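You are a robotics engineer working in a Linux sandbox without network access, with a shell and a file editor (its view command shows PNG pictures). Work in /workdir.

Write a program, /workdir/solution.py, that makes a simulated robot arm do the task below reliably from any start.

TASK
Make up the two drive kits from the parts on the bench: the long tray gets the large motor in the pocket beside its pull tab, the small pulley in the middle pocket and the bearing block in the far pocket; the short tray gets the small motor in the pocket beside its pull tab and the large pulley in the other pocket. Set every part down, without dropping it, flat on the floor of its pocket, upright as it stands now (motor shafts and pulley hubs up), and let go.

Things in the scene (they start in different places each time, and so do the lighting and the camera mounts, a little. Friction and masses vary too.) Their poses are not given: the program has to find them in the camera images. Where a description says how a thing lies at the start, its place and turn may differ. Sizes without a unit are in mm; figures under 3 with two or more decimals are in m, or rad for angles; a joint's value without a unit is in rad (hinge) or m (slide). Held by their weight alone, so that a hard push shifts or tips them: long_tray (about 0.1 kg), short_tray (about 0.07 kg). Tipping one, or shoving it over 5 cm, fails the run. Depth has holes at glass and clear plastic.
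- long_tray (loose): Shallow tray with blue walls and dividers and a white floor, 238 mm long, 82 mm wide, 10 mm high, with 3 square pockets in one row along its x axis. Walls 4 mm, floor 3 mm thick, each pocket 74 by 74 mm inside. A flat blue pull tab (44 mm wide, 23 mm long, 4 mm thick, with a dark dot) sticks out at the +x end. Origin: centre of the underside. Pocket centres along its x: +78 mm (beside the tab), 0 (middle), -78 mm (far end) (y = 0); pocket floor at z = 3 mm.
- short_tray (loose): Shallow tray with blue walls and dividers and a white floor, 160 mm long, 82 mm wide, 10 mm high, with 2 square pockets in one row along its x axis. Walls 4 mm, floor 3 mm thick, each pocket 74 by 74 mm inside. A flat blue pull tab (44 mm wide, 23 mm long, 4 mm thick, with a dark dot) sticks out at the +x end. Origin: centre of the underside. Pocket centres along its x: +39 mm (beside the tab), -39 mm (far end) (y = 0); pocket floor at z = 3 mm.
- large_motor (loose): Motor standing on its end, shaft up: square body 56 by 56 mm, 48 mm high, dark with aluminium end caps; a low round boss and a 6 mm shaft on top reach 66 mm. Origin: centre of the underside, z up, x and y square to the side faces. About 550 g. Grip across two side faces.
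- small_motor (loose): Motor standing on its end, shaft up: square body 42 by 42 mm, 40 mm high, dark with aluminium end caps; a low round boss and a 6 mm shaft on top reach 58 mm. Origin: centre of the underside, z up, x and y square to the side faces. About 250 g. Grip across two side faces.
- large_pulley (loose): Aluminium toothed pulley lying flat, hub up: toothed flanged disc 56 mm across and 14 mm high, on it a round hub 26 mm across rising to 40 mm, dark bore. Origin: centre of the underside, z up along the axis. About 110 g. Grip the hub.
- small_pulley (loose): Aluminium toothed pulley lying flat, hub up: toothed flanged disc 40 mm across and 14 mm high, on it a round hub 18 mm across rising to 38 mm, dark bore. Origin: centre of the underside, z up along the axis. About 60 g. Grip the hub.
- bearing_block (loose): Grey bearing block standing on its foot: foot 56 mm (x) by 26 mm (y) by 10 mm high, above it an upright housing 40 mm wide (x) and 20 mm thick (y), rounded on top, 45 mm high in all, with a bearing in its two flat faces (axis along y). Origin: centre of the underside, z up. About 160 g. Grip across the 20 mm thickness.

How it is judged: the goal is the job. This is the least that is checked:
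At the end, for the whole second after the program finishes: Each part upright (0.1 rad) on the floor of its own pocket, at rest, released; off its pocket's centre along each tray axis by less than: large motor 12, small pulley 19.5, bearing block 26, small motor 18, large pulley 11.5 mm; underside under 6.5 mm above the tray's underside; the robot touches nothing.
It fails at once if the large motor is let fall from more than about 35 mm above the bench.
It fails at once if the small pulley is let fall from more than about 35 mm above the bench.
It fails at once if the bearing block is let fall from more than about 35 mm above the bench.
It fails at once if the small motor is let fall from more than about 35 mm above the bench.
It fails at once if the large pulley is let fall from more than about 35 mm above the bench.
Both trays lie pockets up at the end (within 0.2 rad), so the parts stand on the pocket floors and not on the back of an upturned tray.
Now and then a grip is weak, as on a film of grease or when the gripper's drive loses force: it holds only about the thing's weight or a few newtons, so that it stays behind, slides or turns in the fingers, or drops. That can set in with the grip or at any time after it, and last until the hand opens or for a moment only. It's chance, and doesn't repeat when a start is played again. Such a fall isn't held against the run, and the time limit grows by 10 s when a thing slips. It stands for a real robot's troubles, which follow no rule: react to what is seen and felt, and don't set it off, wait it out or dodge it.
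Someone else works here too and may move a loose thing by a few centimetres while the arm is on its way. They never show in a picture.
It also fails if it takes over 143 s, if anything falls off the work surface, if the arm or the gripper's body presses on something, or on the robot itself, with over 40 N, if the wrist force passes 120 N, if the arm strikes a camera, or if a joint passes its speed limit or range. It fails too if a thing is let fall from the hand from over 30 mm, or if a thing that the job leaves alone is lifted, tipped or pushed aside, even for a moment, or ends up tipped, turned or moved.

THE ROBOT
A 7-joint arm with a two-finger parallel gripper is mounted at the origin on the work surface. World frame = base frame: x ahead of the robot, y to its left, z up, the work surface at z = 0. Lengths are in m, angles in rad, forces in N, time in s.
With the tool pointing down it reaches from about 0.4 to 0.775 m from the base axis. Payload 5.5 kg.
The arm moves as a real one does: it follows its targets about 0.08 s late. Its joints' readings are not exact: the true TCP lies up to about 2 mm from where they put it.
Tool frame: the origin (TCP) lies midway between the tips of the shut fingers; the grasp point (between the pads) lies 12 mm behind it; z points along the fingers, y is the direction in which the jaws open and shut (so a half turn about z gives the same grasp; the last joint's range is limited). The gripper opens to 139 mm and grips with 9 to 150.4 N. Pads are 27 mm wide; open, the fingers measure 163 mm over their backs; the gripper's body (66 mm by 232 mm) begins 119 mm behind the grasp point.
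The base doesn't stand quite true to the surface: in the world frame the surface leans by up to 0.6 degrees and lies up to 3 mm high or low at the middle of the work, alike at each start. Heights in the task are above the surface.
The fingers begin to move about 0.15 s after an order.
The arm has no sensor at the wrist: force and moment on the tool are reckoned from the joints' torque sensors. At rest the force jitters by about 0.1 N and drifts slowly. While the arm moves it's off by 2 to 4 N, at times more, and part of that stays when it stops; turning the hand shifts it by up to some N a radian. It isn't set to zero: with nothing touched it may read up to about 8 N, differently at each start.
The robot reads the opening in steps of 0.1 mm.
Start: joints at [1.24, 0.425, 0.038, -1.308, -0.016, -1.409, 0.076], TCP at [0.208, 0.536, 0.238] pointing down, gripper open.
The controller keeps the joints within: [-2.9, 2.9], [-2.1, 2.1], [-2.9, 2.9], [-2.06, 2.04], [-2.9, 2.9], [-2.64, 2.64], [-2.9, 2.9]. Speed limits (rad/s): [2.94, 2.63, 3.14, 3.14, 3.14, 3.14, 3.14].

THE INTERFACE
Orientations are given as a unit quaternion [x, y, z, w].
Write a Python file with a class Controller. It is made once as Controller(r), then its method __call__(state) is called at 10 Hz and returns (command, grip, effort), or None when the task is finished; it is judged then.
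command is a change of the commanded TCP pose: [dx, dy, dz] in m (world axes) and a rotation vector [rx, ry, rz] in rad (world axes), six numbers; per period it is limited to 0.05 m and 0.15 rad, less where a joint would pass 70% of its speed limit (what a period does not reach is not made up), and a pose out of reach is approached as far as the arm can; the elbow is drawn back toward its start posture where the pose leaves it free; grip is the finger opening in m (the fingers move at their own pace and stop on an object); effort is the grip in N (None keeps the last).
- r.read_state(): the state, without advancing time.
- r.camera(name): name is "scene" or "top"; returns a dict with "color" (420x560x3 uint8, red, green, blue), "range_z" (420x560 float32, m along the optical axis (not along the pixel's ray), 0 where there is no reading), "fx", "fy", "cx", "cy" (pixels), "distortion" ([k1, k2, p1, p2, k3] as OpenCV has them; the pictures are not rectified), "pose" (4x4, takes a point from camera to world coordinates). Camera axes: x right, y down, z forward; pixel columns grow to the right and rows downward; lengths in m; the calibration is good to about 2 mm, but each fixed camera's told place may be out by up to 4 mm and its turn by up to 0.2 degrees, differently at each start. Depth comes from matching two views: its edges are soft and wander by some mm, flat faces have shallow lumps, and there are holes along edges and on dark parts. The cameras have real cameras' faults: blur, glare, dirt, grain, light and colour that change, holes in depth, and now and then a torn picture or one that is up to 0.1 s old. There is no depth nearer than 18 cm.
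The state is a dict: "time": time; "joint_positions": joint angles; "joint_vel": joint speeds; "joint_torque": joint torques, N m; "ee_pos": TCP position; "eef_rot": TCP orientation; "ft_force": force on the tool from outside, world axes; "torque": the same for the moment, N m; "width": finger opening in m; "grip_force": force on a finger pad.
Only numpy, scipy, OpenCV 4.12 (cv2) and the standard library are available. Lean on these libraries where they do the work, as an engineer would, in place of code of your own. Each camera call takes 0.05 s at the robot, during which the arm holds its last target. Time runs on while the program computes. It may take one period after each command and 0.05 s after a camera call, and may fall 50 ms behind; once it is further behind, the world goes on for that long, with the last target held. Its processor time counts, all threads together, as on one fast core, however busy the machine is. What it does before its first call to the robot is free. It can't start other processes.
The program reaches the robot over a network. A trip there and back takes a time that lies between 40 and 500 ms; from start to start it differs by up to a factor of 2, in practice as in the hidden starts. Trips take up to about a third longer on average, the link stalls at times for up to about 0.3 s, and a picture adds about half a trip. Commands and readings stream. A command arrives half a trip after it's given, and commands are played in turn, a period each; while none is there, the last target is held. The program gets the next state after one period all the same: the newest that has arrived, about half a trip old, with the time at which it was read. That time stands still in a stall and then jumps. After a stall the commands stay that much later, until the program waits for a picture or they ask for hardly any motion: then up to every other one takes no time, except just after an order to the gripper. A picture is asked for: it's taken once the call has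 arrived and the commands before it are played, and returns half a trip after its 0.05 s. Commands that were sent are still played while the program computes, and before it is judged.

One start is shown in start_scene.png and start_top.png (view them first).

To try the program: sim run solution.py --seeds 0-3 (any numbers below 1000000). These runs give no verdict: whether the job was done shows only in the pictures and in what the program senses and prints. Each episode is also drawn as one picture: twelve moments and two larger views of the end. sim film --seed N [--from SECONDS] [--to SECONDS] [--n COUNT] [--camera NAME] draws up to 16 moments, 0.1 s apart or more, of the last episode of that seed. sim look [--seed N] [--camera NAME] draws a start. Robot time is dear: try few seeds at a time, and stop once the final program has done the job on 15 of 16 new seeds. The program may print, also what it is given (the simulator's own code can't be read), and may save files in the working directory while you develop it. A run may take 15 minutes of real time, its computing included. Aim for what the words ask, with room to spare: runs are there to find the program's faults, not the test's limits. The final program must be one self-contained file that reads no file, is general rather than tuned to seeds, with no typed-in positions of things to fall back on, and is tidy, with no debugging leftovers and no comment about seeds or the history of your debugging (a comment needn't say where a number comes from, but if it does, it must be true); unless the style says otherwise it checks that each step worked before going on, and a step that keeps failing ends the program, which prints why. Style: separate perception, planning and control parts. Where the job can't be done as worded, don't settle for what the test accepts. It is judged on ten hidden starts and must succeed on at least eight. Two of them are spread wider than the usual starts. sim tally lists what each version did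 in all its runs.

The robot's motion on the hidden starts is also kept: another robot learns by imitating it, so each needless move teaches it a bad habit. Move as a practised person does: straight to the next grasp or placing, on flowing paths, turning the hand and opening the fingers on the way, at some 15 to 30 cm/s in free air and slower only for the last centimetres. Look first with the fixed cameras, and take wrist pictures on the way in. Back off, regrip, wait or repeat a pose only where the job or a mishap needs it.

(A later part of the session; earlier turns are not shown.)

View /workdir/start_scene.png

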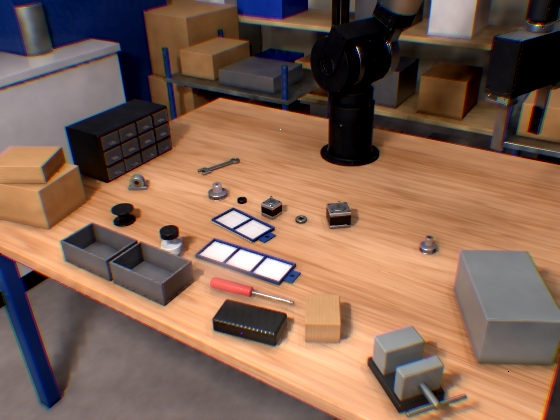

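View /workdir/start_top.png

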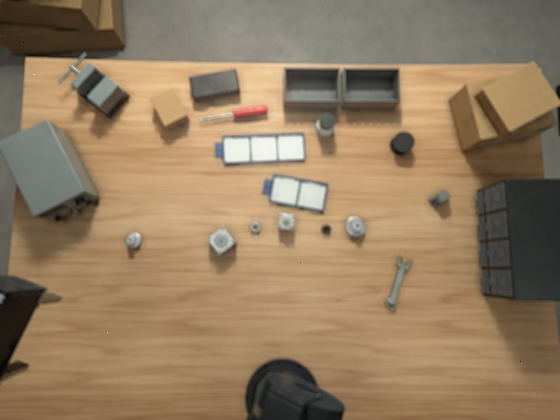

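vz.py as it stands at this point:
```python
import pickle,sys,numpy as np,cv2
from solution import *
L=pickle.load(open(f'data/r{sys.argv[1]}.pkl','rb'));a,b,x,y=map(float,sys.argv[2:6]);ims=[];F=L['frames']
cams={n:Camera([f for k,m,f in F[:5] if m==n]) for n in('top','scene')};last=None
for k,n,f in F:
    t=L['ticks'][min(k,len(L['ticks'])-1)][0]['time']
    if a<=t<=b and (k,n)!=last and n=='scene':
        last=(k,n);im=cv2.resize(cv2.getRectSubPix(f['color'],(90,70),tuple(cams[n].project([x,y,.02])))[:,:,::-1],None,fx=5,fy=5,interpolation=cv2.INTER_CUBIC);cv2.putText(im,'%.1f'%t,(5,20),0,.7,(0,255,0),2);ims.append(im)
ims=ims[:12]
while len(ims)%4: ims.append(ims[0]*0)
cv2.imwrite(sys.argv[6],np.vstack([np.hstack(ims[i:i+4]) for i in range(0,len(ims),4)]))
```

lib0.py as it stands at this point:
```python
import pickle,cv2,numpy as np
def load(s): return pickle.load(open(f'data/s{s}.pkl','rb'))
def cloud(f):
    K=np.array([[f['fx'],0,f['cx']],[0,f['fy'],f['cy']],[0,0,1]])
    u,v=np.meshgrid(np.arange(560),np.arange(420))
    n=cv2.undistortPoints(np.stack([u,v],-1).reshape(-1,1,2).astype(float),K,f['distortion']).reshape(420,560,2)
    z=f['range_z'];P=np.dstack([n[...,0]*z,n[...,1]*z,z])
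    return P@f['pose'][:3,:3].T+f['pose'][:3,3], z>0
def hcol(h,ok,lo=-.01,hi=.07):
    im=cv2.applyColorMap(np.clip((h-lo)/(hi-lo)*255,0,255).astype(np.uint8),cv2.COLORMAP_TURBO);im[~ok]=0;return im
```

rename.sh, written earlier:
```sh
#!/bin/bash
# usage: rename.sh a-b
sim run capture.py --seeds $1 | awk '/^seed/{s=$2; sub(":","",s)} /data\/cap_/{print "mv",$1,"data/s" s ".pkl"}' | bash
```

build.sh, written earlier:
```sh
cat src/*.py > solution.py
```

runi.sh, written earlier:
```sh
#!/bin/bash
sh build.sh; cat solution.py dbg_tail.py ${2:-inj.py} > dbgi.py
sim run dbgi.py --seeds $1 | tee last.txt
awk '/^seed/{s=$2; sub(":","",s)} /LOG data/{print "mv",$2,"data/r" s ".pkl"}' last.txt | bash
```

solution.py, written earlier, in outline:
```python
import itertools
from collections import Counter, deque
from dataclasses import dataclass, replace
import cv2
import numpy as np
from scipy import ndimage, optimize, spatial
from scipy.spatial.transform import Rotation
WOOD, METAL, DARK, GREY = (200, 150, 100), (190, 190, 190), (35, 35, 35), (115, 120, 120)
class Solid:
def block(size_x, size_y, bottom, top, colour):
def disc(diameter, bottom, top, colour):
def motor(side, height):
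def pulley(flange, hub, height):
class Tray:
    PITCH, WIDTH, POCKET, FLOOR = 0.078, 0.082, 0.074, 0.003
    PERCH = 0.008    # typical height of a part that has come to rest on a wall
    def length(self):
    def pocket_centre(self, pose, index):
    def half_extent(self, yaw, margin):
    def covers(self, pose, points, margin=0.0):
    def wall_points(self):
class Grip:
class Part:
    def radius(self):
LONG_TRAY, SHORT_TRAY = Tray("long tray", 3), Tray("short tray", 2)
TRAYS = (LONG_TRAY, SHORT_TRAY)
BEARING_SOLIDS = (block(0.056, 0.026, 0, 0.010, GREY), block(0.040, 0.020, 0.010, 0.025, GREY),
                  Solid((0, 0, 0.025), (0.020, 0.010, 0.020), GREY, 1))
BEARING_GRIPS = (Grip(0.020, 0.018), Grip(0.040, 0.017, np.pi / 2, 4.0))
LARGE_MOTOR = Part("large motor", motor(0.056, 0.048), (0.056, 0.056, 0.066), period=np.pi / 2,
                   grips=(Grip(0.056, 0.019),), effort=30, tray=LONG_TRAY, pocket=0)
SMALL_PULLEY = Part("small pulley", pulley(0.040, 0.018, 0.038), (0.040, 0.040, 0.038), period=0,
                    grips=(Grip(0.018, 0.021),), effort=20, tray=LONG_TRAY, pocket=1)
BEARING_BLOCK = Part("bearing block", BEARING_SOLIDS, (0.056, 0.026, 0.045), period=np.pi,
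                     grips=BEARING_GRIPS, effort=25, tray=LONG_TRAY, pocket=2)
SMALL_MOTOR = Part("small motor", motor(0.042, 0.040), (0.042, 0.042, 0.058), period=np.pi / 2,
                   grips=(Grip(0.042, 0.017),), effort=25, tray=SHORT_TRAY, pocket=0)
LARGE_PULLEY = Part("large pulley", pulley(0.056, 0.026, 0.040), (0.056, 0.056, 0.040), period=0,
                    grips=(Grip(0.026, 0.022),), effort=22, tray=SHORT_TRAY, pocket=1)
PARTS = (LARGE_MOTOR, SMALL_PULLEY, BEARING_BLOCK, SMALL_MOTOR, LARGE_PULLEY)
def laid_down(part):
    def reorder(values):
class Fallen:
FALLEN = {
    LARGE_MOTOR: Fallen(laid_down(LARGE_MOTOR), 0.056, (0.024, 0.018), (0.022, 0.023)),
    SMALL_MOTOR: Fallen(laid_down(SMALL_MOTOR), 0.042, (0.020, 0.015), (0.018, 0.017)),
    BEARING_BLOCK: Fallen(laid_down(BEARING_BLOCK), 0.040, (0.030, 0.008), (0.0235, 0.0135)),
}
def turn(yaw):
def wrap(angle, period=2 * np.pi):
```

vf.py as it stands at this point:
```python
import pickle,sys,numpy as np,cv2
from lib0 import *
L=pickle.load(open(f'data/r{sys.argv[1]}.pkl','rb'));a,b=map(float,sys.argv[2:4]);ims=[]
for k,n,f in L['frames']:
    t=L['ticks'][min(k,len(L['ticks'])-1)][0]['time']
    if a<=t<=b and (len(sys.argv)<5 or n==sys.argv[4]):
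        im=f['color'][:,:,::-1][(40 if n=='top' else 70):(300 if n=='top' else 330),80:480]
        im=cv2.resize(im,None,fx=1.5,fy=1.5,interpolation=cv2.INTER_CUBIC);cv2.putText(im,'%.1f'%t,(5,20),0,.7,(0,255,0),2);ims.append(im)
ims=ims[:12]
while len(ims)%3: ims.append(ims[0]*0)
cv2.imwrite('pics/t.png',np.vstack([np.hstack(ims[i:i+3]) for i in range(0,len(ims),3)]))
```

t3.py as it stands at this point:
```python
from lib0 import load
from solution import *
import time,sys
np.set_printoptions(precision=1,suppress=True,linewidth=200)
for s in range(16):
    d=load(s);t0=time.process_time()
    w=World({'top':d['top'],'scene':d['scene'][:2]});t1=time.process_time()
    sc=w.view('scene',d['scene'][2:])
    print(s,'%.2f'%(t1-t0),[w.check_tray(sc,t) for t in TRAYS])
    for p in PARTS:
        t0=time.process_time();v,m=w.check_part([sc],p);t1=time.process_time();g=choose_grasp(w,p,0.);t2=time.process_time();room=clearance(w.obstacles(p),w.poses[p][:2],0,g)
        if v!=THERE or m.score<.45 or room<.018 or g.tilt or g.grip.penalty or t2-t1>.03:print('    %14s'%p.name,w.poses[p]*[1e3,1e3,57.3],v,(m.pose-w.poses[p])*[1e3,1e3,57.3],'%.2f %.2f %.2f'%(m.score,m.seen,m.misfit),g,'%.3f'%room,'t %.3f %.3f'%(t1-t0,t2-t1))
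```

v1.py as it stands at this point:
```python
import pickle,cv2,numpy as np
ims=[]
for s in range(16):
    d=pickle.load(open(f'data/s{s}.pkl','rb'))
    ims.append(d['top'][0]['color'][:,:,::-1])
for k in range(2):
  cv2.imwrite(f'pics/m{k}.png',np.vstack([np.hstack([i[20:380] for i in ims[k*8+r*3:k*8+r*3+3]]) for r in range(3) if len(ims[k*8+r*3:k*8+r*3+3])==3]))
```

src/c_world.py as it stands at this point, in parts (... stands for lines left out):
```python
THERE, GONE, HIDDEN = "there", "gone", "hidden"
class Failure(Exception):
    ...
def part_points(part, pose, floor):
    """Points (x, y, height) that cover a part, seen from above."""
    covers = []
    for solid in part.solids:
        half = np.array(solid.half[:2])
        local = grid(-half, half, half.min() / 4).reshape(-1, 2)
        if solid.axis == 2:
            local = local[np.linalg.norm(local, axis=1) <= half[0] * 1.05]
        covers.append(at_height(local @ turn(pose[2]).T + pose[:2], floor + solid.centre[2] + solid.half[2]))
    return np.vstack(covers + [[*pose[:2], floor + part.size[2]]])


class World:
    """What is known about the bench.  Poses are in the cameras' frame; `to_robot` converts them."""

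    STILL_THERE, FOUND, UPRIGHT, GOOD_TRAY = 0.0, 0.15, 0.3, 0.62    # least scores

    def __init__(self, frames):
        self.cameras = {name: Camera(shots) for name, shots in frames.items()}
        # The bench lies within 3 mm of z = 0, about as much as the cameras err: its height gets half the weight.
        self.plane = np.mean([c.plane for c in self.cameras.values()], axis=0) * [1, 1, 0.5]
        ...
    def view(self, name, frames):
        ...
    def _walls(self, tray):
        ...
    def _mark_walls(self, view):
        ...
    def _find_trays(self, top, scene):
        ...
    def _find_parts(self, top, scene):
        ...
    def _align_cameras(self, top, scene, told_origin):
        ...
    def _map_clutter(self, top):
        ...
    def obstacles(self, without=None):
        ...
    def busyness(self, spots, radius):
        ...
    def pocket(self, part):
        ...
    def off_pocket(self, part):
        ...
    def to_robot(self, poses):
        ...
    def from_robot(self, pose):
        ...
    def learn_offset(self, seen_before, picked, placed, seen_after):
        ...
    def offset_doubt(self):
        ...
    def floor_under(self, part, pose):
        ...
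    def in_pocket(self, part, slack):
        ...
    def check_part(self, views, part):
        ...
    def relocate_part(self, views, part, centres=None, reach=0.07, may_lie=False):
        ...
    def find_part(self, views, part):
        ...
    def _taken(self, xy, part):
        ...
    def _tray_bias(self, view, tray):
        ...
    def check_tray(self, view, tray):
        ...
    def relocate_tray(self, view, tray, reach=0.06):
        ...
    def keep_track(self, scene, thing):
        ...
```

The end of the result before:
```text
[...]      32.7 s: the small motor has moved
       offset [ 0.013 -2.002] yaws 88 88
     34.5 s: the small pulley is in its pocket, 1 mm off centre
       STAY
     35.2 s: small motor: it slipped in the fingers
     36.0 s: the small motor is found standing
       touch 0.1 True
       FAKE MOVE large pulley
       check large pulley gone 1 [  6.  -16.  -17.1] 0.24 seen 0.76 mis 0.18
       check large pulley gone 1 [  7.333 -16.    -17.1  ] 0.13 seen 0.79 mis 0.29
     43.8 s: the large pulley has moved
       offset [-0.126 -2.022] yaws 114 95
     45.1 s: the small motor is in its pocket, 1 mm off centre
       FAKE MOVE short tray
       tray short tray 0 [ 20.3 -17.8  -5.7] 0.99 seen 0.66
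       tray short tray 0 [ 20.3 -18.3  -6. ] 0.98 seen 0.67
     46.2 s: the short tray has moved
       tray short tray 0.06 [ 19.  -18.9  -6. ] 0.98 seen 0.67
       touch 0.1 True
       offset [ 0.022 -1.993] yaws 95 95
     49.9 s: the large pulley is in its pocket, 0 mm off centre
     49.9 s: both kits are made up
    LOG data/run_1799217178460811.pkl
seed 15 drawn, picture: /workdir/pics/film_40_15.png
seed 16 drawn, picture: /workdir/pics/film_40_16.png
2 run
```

```bash
cd /workdir; sh build.sh; md5sum solution.py; sim run solution.py --seeds 100-103 | tee f1.txt; sim run solution.py --seeds 104-107 | tee f2.txt
```

```text
ee02cc02dbc042f71c2e2b43ecefa2c3  solution.py
seed 100: ran (38.1 s, 1.17 s of it while the program computed)
  peaks (forces smoothed over 0.04 s; joint_speed as a share of its limit): {'wrist_N': 25.82, 'joint_speed': 0.33}
  printed:
     10.9 s: the bearing block is in its pocket, 6 mm off centre
     17.8 s: the small pulley is in its pocket, 5 mm off centre
     23.9 s: the large motor is in its pocket, 2 mm off centre
     32.0 s: the large pulley is in its pocket, 5 mm off centre
     36.1 s: the small motor is in its pocket, 1 mm off centre
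     36.1 s: both kits are made up
seed 101: ran (40.5 s, 1.39 s of it while the program computed)
  peaks (forces smoothed over 0.04 s; joint_speed as a share of its limit): {'wrist_N': 25.86, 'joint_speed': 0.26}
  printed:
     10.5 s: the small pulley is in its pocket, 3 mm off centre
     11.1 s: bearing block: it slipped in the fingers
     11.9 s: the bearing block is found standing
     20.2 s: the bearing block is in its pocket, 6 mm off centre
     26.4 s: the small motor is in its pocket, 0 mm off centre
     33.0 s: the large pulley is in its pocket, 2 mm off centre
     38.5 s: the large motor is in its pocket, 3 mm off centre
     38.5 s: both kits are made up
seed 102: ran (36.08 s, 1.29 s of it while the program computed)
  peaks (forces smoothed over 0.04 s; joint_speed as a share of its limit): {'wrist_N': 36.45, 'joint_speed': 0.33}; upsets: ['large_motor was moved 26 mm at 9.8 s']
  printed:
     11.6 s: the large motor has moved
     12.3 s: the small motor is in its pocket, 7 mm off centre
     17.4 s: the bearing block is in its pocket, 1 mm off centre
     22.4 s: the small pulley is in its pocket, 2 mm off centre
     28.9 s: the large pulley is in its pocket, 0 mm off centre
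     34.2 s: the large motor is in its pocket, 4 mm off centre
     34.2 s: both kits are made up
seed 103: ran (35.54 s, 1.28 s of it while the program computed)
  peaks (forces smoothed over 0.04 s; joint_speed as a share of its limit): {'wrist_N': 37.15, 'joint_speed': 0.34}; upsets: ['large_motor was moved 18 mm at 2.4 s']
  printed:
      3.4 s: small pulley: it is no longer where it was
      4.3 s: the small pulley is found standing
      4.9 s: the large motor has moved
     12.2 s: the small pulley is in its pocket, 1 mm off centre
     18.7 s: the small motor is in its pocket, 2 mm off centre
     24.1 s: the large pulley is in its pocket, 2 mm off centre
     29.9 s: the bearing block is in its pocket, 2 mm off centre
     33.7 s: the large motor is in its pocket, 3 mm off centre
     33.7 s: both kits are made up
seed 100 drawn, picture: /workdir/pics/film_44_100.png
seed 101 drawn, picture: /workdir/pics/film_44_101.png
seed 102 drawn, picture: /workdir/pics/film_44_102.png
seed 103 drawn, picture: /workdir/pics/film_44_103.png
4 run
seed 104: ran (33.98 s, 1.2 s of it while the program computed)
  peaks (forces smoothed over 0.04 s; joint_speed as a share of its limit): {'wrist_N': 25.96, 'joint_speed': 0.34}
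  printed:
     10.5 s: the bearing block is in its pocket, 4 mm off centre
     15.7 s: the small pulley is in its pocket, 1 mm off centre
     22.4 s: the large pulley is in its pocket, 5 mm off centre
     27.6 s: the small motor is in its pocket, 0 mm off centre
     32.1 s: the large motor is in its pocket, 3 mm off centre
     32.1 s: both kits are made up
seed 105: ran (36.18 s, 1.12 s of it while the program computed)
  peaks (forces smoothed over 0.04 s; joint_speed as a share of its limit): {'wrist_N': 39.24, 'joint_speed': 0.3}; upsets: ['large_motor was moved 29 mm at 2.8 s']
  printed:
      4.1 s: the large motor has moved
     11.8 s: the bearing block is in its pocket, 7 mm off centre
     18.2 s: the small pulley is in its pocket, 4 mm off centre
     24.7 s: the small motor is in its pocket, 5 mm off centre
     30.9 s: the large motor is in its pocket, 5 mm off centre
     34.2 s: the large pulley is in its pocket, 1 mm off centre
     34.2 s: both kits are made up
seed 106: ran (36.92 s, 1.12 s of it while the program computed)
  peaks (forces smoothed over 0.04 s; joint_speed as a share of its limit): {'wrist_N': 25.69, 'joint_speed': 0.23}
  printed:
     11.8 s: the small motor is in its pocket, 2 mm off centre
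     18.3 s: the small pulley is in its pocket, 8 mm off centre
     23.5 s: the bearing block is in its pocket, 3 mm off centre
     29.4 s: the large pulley is in its pocket, 3 mm off centre
     34.9 s: the large motor is in its pocket, 1 mm off centre
     34.9 s: both kits are made up
seed 107: ran (34.67 s, 1.2 s of it while the program computed)
  peaks (forces smoothed over 0.04 s; joint_speed as a share of its limit): {'wrist_N': 22.62, 'joint_speed': 0.3}
  printed:
     11.1 s: the bearing block is in its pocket, 5 mm off centre
     17.2 s: the small pulley is in its pocket, 1 mm off centre
     23.1 s: the large motor is in its pocket, 3 mm off centre
     28.8 s: the large pulley is in its pocket, 1 mm off centre
     32.8 s: the small motor is in its pocket, 2 mm off centre
     32.8 s: both kits are made up
seed 104 drawn, picture: /workdir/pics/film_48_104.png
seed 105 drawn, picture: /workdir/pics/film_48_105.png
seed 106 drawn, picture: /workdir/pics/film_48_106.png
seed 107 drawn, picture: /workdir/pics/film_48_107.png
4 run
```

```bash
cd /workdir; cat > ends.py <<'E'
import cv2,glob,sys,os,numpy as np
ims=[]
for s in sys.argv[1:]:
    f=max(glob.glob(f'pics/film_*_{s}.png'),key=os.path.getmtime);im=cv2.imread(f)
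    a=cv2.resize(im[830:1020,700:1020],None,fx=2.8,fy=2.8,interpolation=cv2.INTER_CUBIC);cv2.putText(a,s,(5,25),0,.9,(0,255,0),2);ims.append(a)
cv2.imwrite('pics/t.png',np.vstack([np.hstack(ims[i:i+2]) for i in range(0,len(ims),2)]))
E
python3 ends.py 100 101 102 103 104 105 106 107
cat > inj3.py <<'E'

_CC=Controller
class Controller(_CC):
    def __call__(s,st):
        if st['time']>5.2: st=dict(st,time=139.)
        return super().__call__(st)
E
./runi.sh 103 inj3.py; python3 vz.py 103 0 200 .45 .3 pics/t2.png
```

View /workdir/pics/t.png

```text
seed 103: ran (6.75 s, 1.02 s of it while the program computed)
  peaks (forces smoothed over 0.04 s; joint_speed as a share of its limit): {'wrist_N': 5.69, 'joint_speed': 0.19}; upsets: ['large_motor was moved 18 mm at 2.2 s']
  printed:
       check small pulley gone 1 [ 2.    -0.667  0.   ] -0.02 seen 1.00 mis 0.28
       check small pulley there 1 [0. 0. 0.] 0.04 seen 0.96 mis 0.32
    LOG data/run_1799217315756200.pkl
seed 103 drawn, picture: /workdir/pics/film_49_103.png
1 run
```

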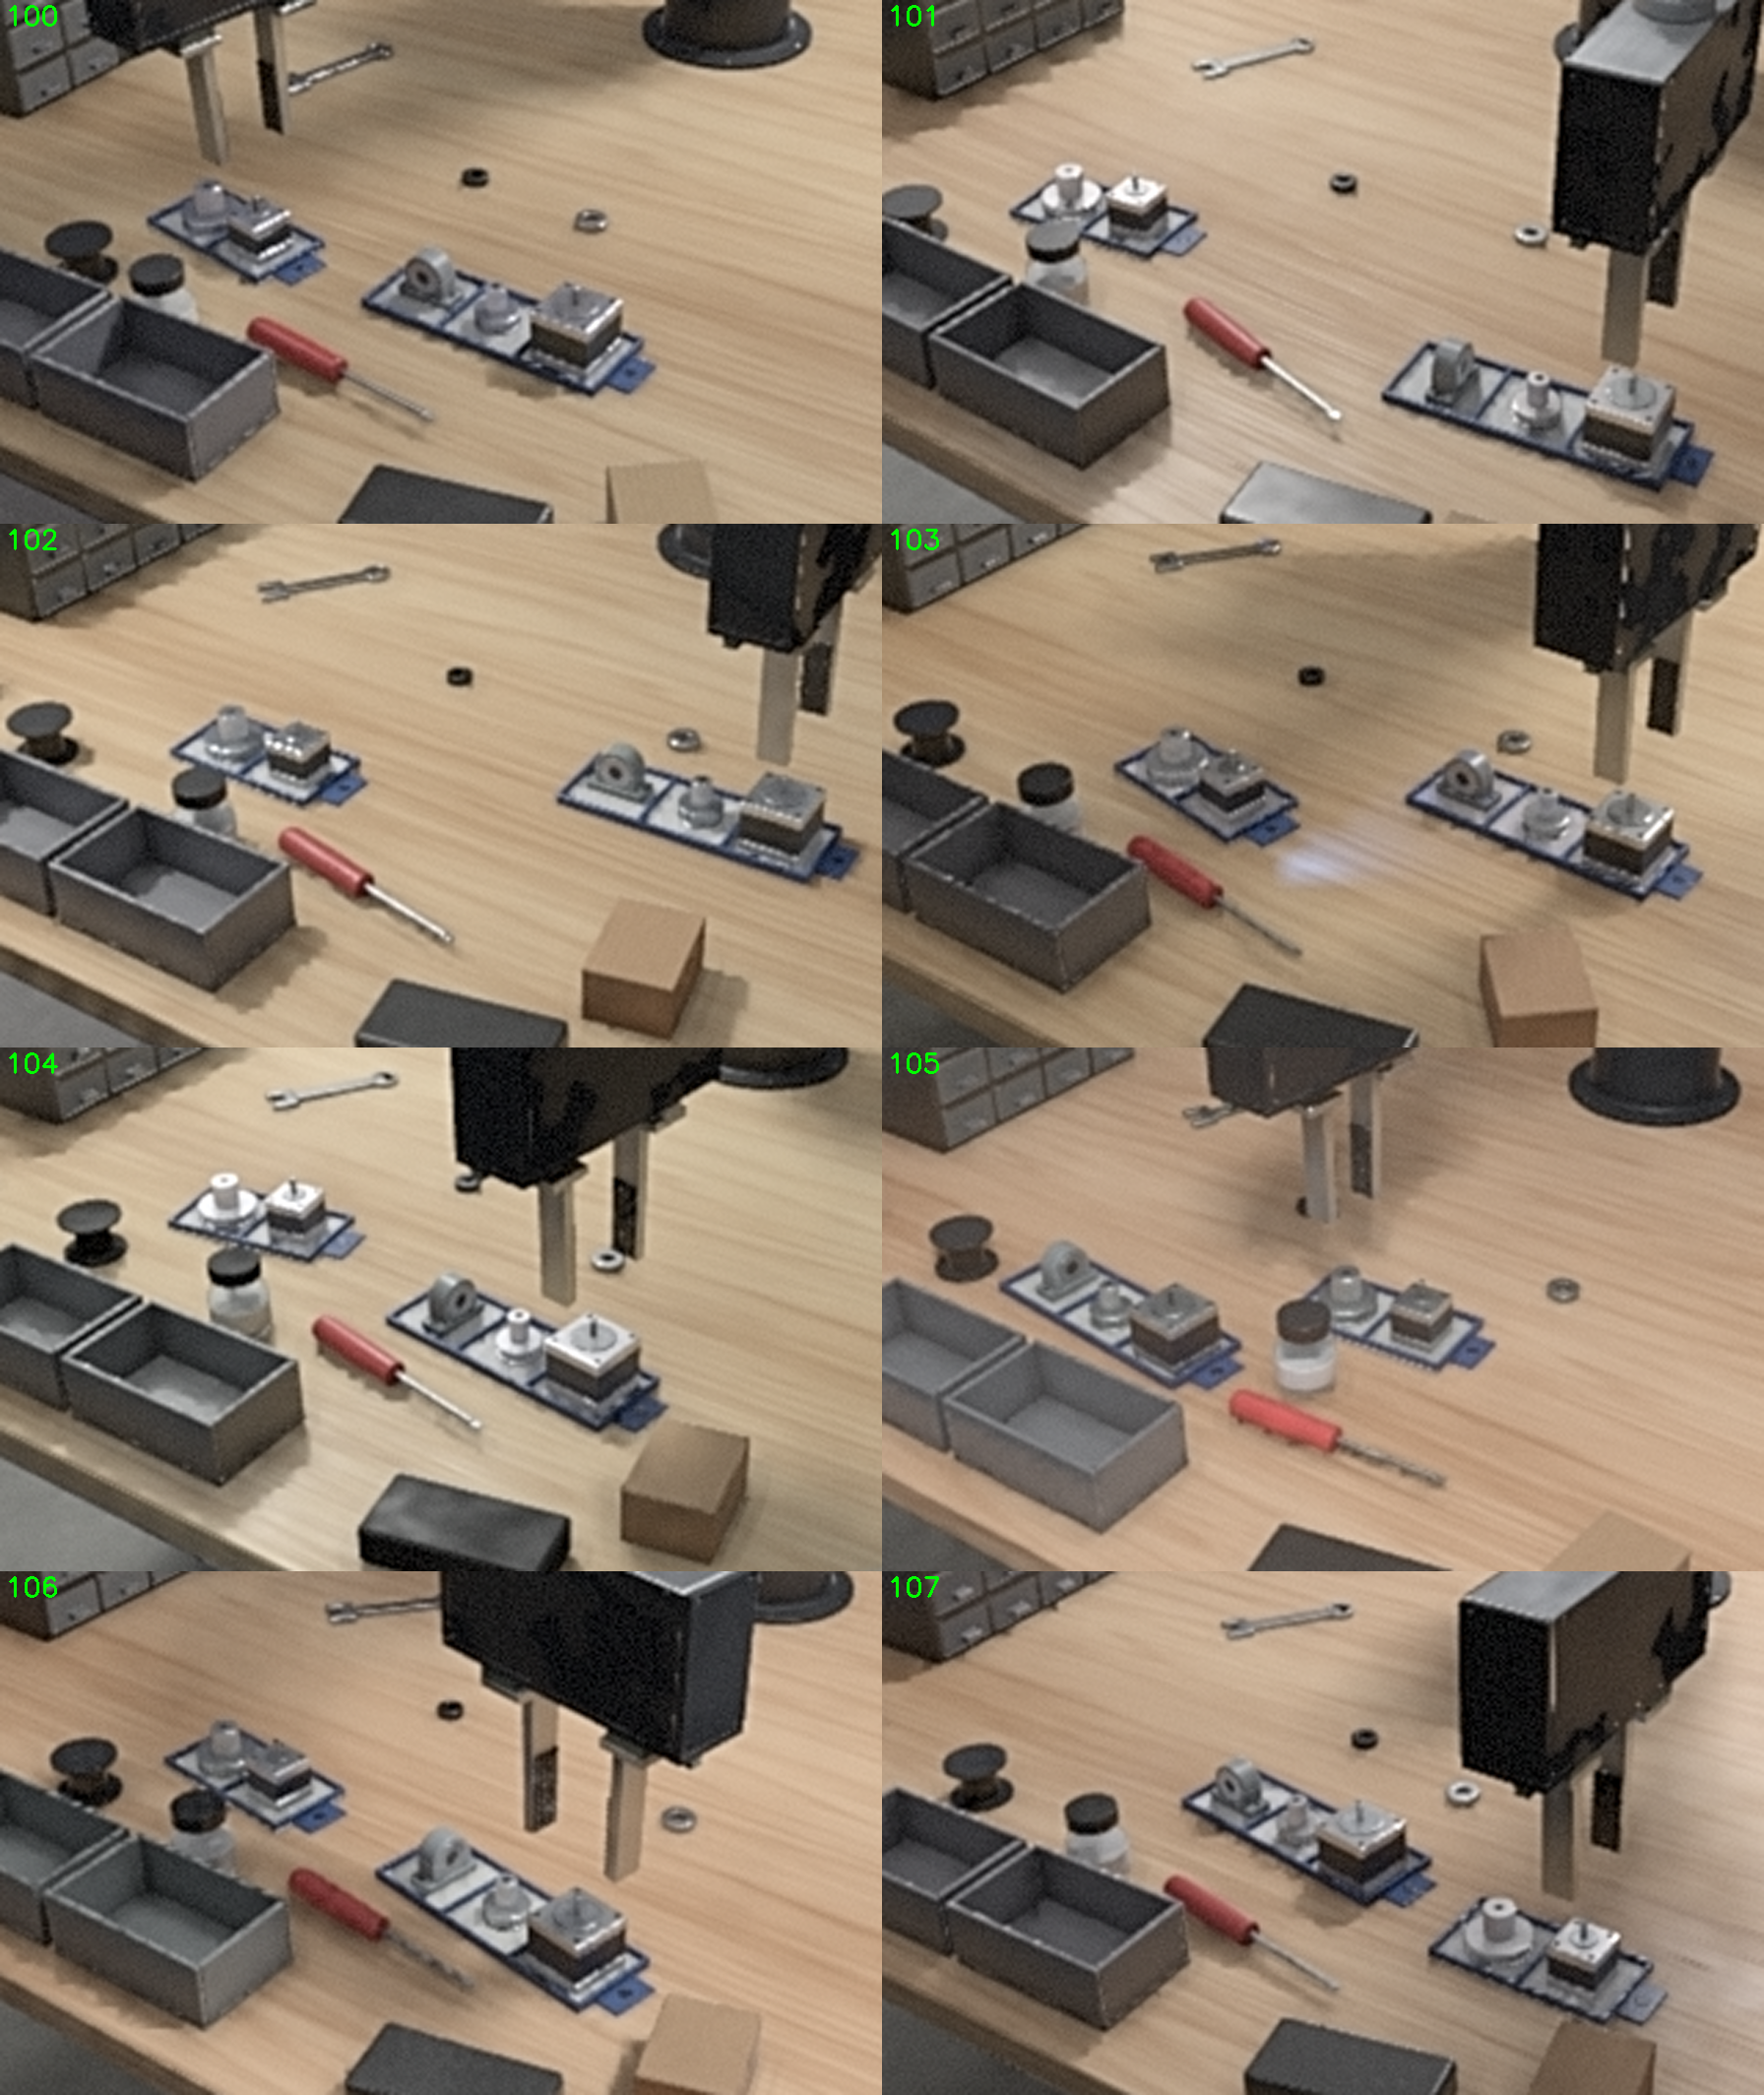

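```bash
cd /workdir; sed -i 's/= 0.0, 0.15, 0.3, 0.62 /= -0.15, 0.15, 0.3, 0.62 /' src/c_world.py; sh build.sh; ./rename.sh 200-231; cat > t10.py <<'E'
from lib0 import load
from solution import *
import time,sys,pickle
np.set_printoptions(precision=1,suppress=True,linewidth=200)
ims=[];SP=[]
for s in range(200,232):
    d=load(s)
    try: w=World({'top':d['top'],'scene':d['scene'][:2]})
    except Failure as e: print(s,'FAIL',e);continue
    sc=w.view('scene',d['scene'][2:]);top=w.view('top',d['top'])
    B=find_blobs(top);S=np.array([[identify(top,sc,p,c).score for c in B] for p in PARTS]);i,j=optimize.linear_sum_assignment(-S);tot=S[i,j].sum();mg=9
    for a,b in zip(i,j):
        T=S.copy();T[a,b]=-9;k,l=optimize.linear_sum_assignment(-T);mg=min(mg,tot-T[k,l].sum())
    print(s,'minscore %.2f margin %.2f'%(S[i,j].min(),mg),[w.check_tray(sc,t) for t in TRAYS],np.abs(list(w.scene_bias.values())).max().round(4),'maxr %.3f'%max(np.linalg.norm(w.pocket(p)[:2]) for p in PARTS),[p.name[::6] for p in choose_order(w,list(PARTS),np.array([.2,.53]))])
    for p in PARTS:
        v,m=w.check_part([sc],p);g=choose_grasp(w,p,1.2);room=clearance(w.obstacles(p),w.poses[p][:2],0,g);y=choose_place_yaw(w,p,g)
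        r2=clearance(w.obstacles(p),w.pocket(p)[:2],.003,replace(g,yaw=y,gap=.008))
        if v!=THERE or m.score<.2 or min(room,r2)<.012 or g.tilt or g.grip.penalty or np.linalg.norm((m.pose-w.poses[p])[:2])>.0045:print('    %14s'%p.name,w.poses[p]*[1e3,1e3,57.3],v,(m.pose-w.poses[p])*[1e3,1e3,57.3],'%.2f %.2f %.2f'%(m.score,m.seen,m.misfit),'tilt',g.tilt,'pen',g.grip.penalty,'room %.3f %.3f'%(room,r2))
    im=np.ascontiguousarray((top.colour*200/np.percentile(top.colour,90)).clip(0,255)[:,:,::-1].astype('u1'))
    for p,n in zip(PARTS,('LM','sp','B','sm','LP')):
        q=top.camera.project(at_height(w.poses[p][:2],.03)).astype(int);cv2.putText(im,n,(q[0]-10,q[1]+25),0,.45,(0,0,255),1)
    for p,n in((LARGE_MOTOR,'LM'),(SMALL_MOTOR,'sm')):
        q=top.camera.project(at_height(w.pocket(p)[:2],.0)).astype(int);cv2.circle(im,tuple(map(int,q)),3,(0,160,0),-1)
    ims.append(im[90:320,60:510])
for k in(0,1): cv2.imwrite(f'pics/m{k}.png',np.vstack([np.hstack(ims[i:i+4]) for i in range(k*16,k*16+16,4)]))
E
OMP_NUM_THREADS=1 python3 t10.py
```

View /workdir/pics/m0.png

View /workdir/pics/m1.png

```text
200 minscore 0.67 margin 0.54 ['there', 'there'] 0.0013 maxr 0.680 ['sm', 'bgk', 'lp', 'sp', 'lm']
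201 minscore 0.58 margin 0.44 ['there', 'there'] 0.0006 maxr 0.705 ['sm', 'bgk', 'sp', 'lp', 'lm']
202 minscore 0.65 margin 0.51 ['there', 'there'] 0.0014 maxr 0.725 ['bgk', 'sp', 'lm', 'sm', 'lp']
203 minscore 0.34 margin 0.46 ['there', 'there'] 0.0011 maxr 0.637 ['bgk', 'sp', 'lm', 'lp', 'sm']
      small pulley [ 402.6 -461.4    0. ] there [4. 4. 0.] 0.10 1.00 0.31 tilt 0.0 pen 0.0 room 0.017 0.050
      large pulley [559.4 -24.1   0. ] there [4.  3.3 0. ] 0.33 1.00 0.05 tilt 0.0 pen 0.0 room 0.050 0.037
204 minscore 0.66 margin 0.59 ['there', 'there'] 0.0012 maxr 0.649 ['bgk', 'sp', 'lm', 'lp', 'sm']
205 minscore 0.63 margin 0.69 ['there', 'there'] 0.0026 maxr 0.688 ['sp', 'bgk', 'lm', 'lp', 'sm']
206 minscore 0.58 margin 0.51 ['there', 'there'] 0.0029 maxr 0.708 ['sp', 'bgk', 'lp', 'sm', 'lm']
207 minscore 0.62 margin 0.33 ['there', 'there'] 0.0013 maxr 0.718 ['bgk', 'sm', 'sp', 'lp', 'lm']
208 minscore 0.42 margin 0.52 ['there', 'there'] 0.0004 maxr 0.715 ['sp', 'bgk', 'lm', 'sm', 'lp']
     bearing block [555.  -77.3  -7.5] there [ 4.   2.7 -0.4] 0.60 1.00 0.05 tilt 0.0 pen 0.0 room 0.050 0.050
209 minscore 0.65 margin 0.57 ['there', 'there'] 0.001 maxr 0.723 ['sm', 'bgk', 'lm', 'lp', 'sp']
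210 minscore 0.63 margin 0.65 ['there', 'there'] 0.0019 maxr 0.679 ['sm', 'sp', 'bgk', 'lp', 'lm']
211 minscore 0.61 margin 0.53 ['there', 'there'] 0.0013 maxr 0.658 ['sm', 'sp', 'lm', 'bgk', 'lp']
212 minscore 0.65 margin 0.60 ['there', 'there'] 0.001 maxr 0.715 ['sm', 'bgk', 'sp', 'lm', 'lp']
213 minscore 0.66 margin 0.51 ['there', 'there'] 0.0029 maxr 0.698 ['sm', 'sp', 'lm', 'lp', 'bgk']
     bearing block [ 493.7 -472.4   60.5] there [0.  0.  1.6] 0.64 1.00 0.08 tilt 0.3 pen 0.0 room 0.034 0.050
214 minscore 0.55 margin 0.79 ['there', 'there'] 0.0008 maxr 0.678 ['bgk', 'sp', 'lm', 'sm', 'lp']
215 minscore 0.64 margin 0.71 ['there', 'there'] 0.0007 maxr 0.735 ['bgk', 'sp', 'lp', 'sm', 'lm']
216 minscore 0.70 margin 0.57 ['there', 'there'] 0.0019 maxr 0.694 ['sm', 'bgk', 'sp', 'lp', 'lm']
217 minscore 0.61 margin 0.53 ['there', 'there'] 0.0016 maxr 0.728 ['bgk', 'sp', 'lp', 'sm', 'lm']
218 minscore 0.64 margin 0.43 ['there', 'there'] 0.0023 maxr 0.694 ['sm', 'sp', 'lp', 'bgk', 'lm']
219 minscore 0.56 margin 0.58 ['there', 'there'] 0.0037 maxr 0.718 ['bgk', 'sm', 'lp', 'sp', 'lm']
220 minscore 0.55 margin 0.33 ['there', 'there'] 0.0032 maxr 0.698 ['sm', 'bgk', 'sp', 'lp', 'lm']
221 minscore 0.67 margin 0.50 ['there', 'there'] 0.0017 maxr 0.706 ['bgk', 'sm', 'lp', 'sp', 'lm']
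222 minscore 0.66 margin 0.48 ['there', 'there'] 0.0017 maxr 0.716 ['sm', 'sp', 'lm', 'bgk', 'lp']
     bearing block [480.7 235.   93. ] there [-2.   0.   5.5] 0.57 0.58 0.06 tilt 0.0 pen 0.0 room 0.008 0.050
223 minscore 0.63 margin 0.52 ['there', 'there'] 0.0021 maxr 0.720 ['sp', 'sm', 'lm', 'lp', 'bgk']
224 minscore 0.66 margin 0.52 ['there', 'there'] 0.0016 maxr 0.664 ['bgk', 'sm', 'lm', 'sp', 'lp']
225 minscore 0.70 margin 0.56 ['there', 'there'] 0.0011 maxr 0.719 ['sp', 'sm', 'lp', 'bgk', 'lm']
226 minscore 0.58 margin 0.58 ['there', 'there'] 0.0024 maxr 0.702 ['sp', 'bgk', 'lp', 'sm', 'lm']
227 minscore 0.65 margin 0.56 ['there', 'there'] 0.0014 maxr 0.701 ['bgk', 'sm', 'lp', 'sp', 'lm']
228 minscore 0.62 margin 0.37 ['there', 'there'] 0.0014 maxr 0.698 ['sp', 'sm', 'bgk', 'lp', 'lm']
229 minscore 0.73 margin 0.57 ['there', 'there'] 0.0015 maxr 0.694 ['bgk', 'sm', 'sp', 'lm', 'lp']
230 minscore 0.59 margin 0.54 ['there', 'there'] 0.0025 maxr 0.713 ['bgk', 'sm', 'sp', 'lp', 'lm']
231 minscore 0.59 margin 0.60 ['there', 'there'] 0.0026 maxr 0.728 ['bgk', 'sm', 'lp', 'sp', 'lm']
```

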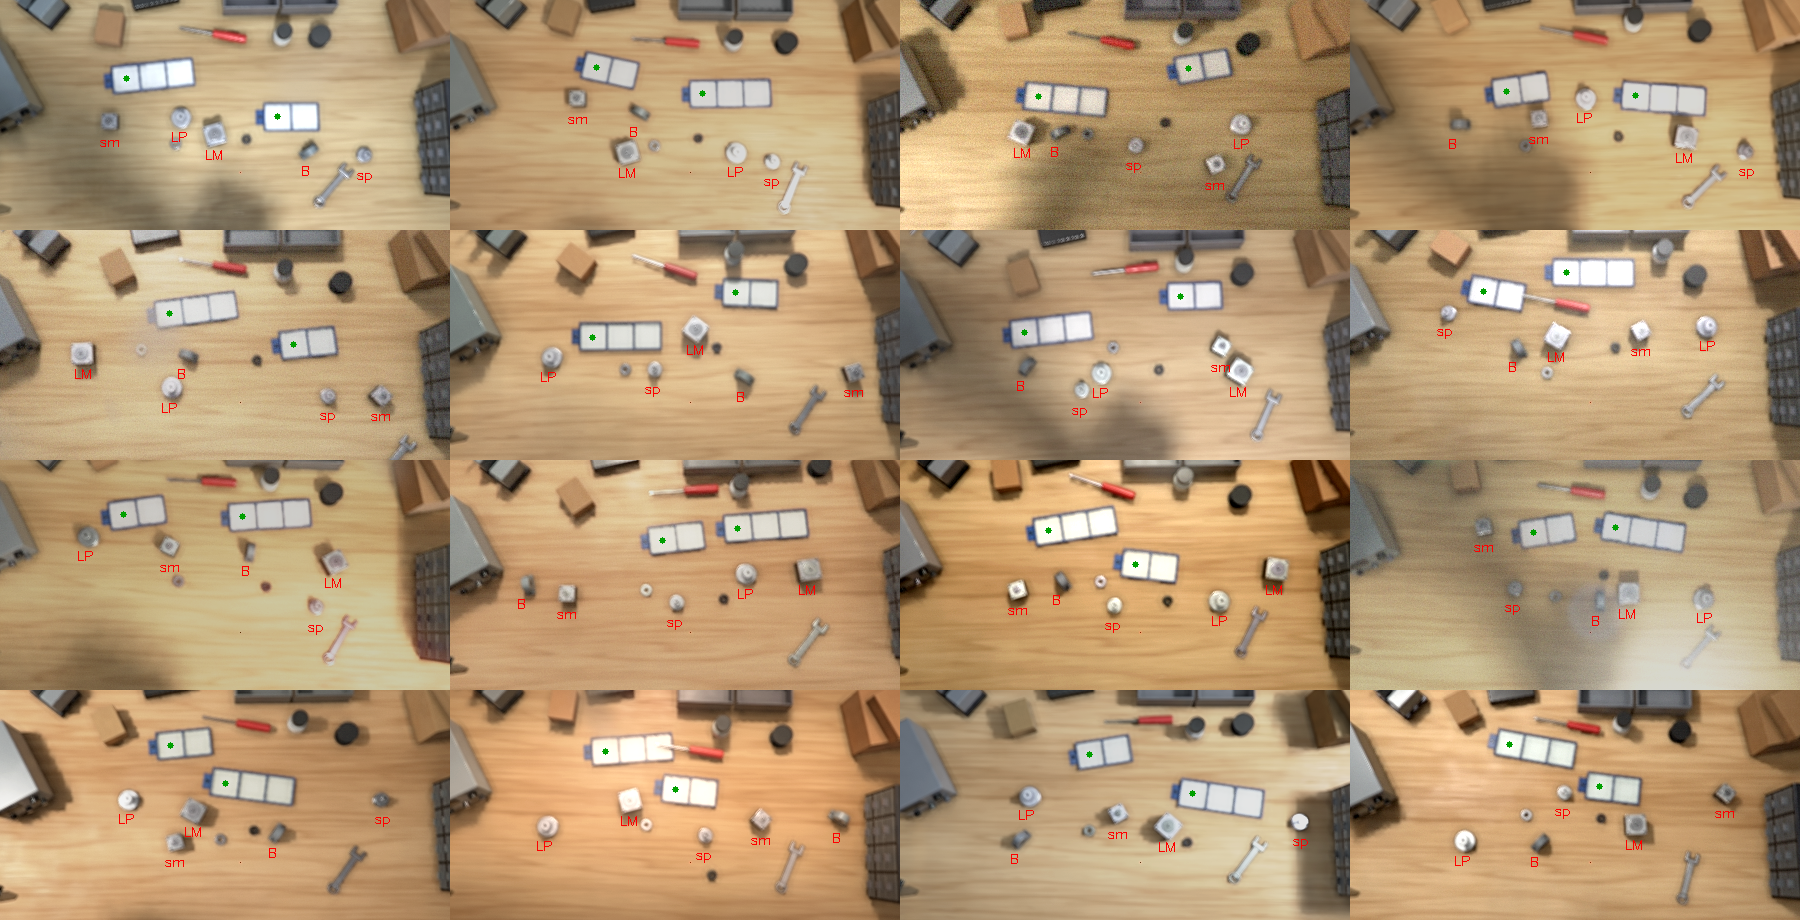

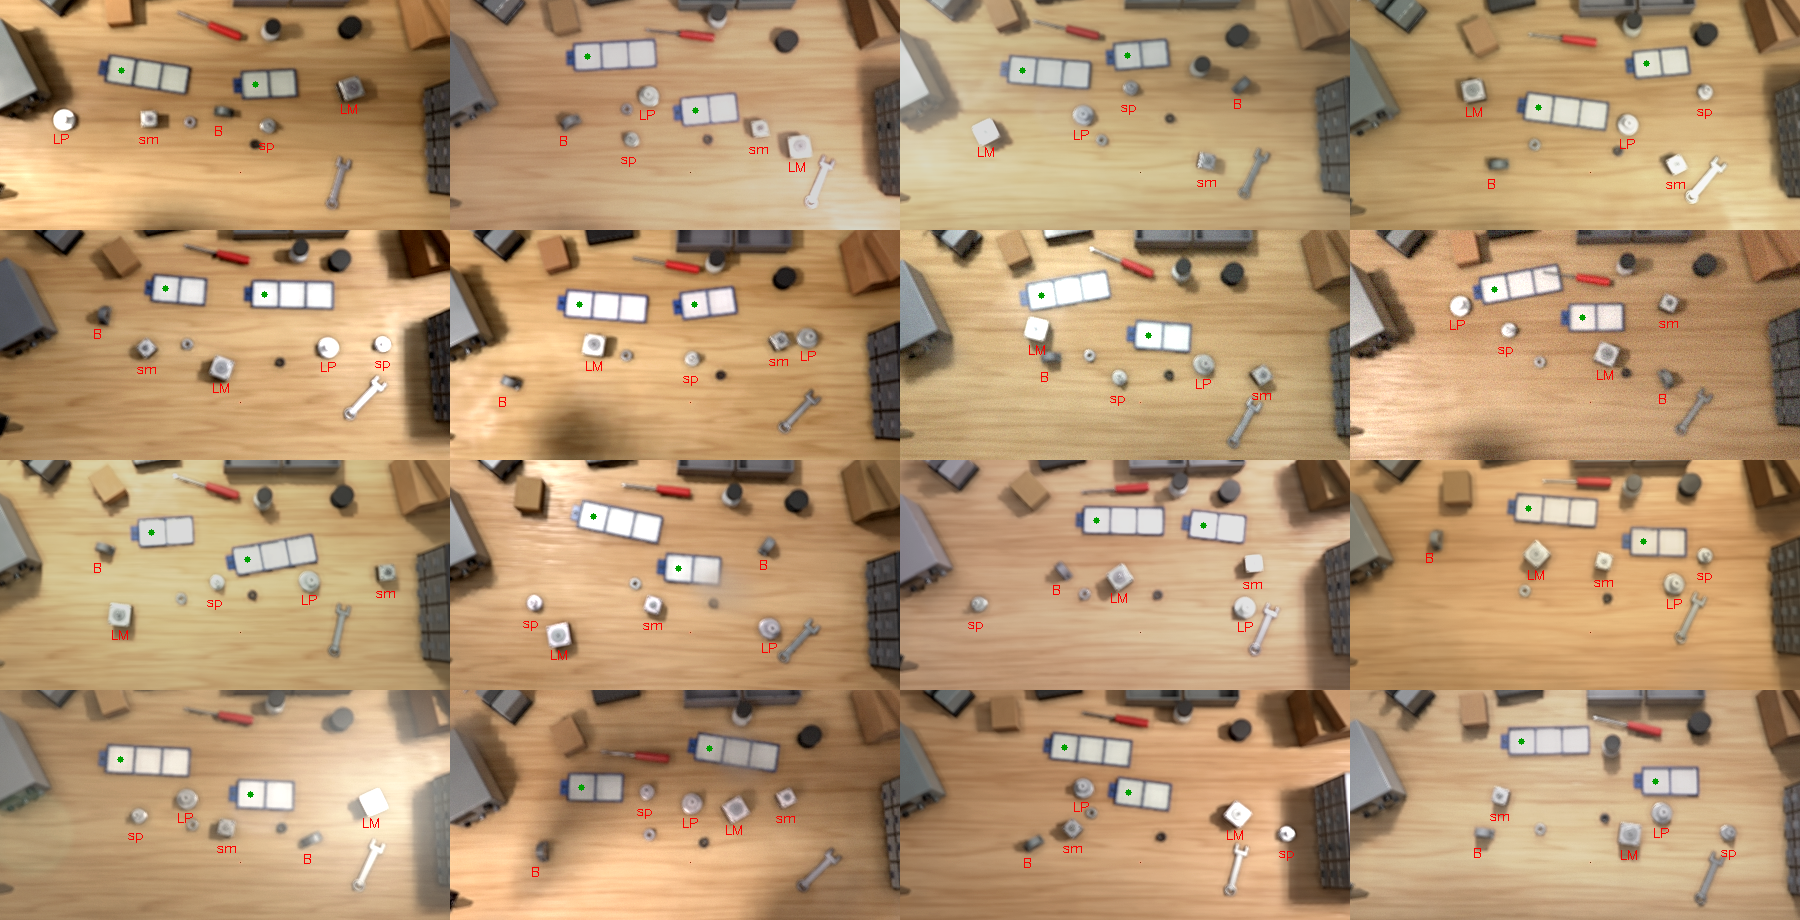

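```bash
cd /workdir; cat > t11.py <<'E'
from lib0 import load,hcol
from solution import *
rows=[]
for s,p in((213,BEARING_BLOCK),(223,BEARING_BLOCK),(207,LARGE_PULLEY)):
    d=load(s);w=World({'top':d['top'],'scene':d['scene'][:2]});r=[]
    for n in('top','scene'):
        v=w.view(n,d[n]);c=tuple(v.camera.project(at_height(w.pocket(p)[:2]+[0,-.05],0)))
        r.append(cv2.resize(cv2.getRectSubPix(v.colour,(100,66),c)[:,:,::-1],None,fx=6,fy=6,interpolation=cv2.INTER_CUBIC).clip(0,255).astype('u1'))
        if n=='top': h=cv2.resize(cv2.getRectSubPix(blur(v.height,1),(100,66),c),None,fx=6,fy=6);r.append(hcol(h,h>-1,-.003,.025))
    rows.append(np.hstack(r))
cv2.imwrite('pics/t.png',np.vstack(rows))
E
python3 t11.py
```

View /workdir/pics/t.png

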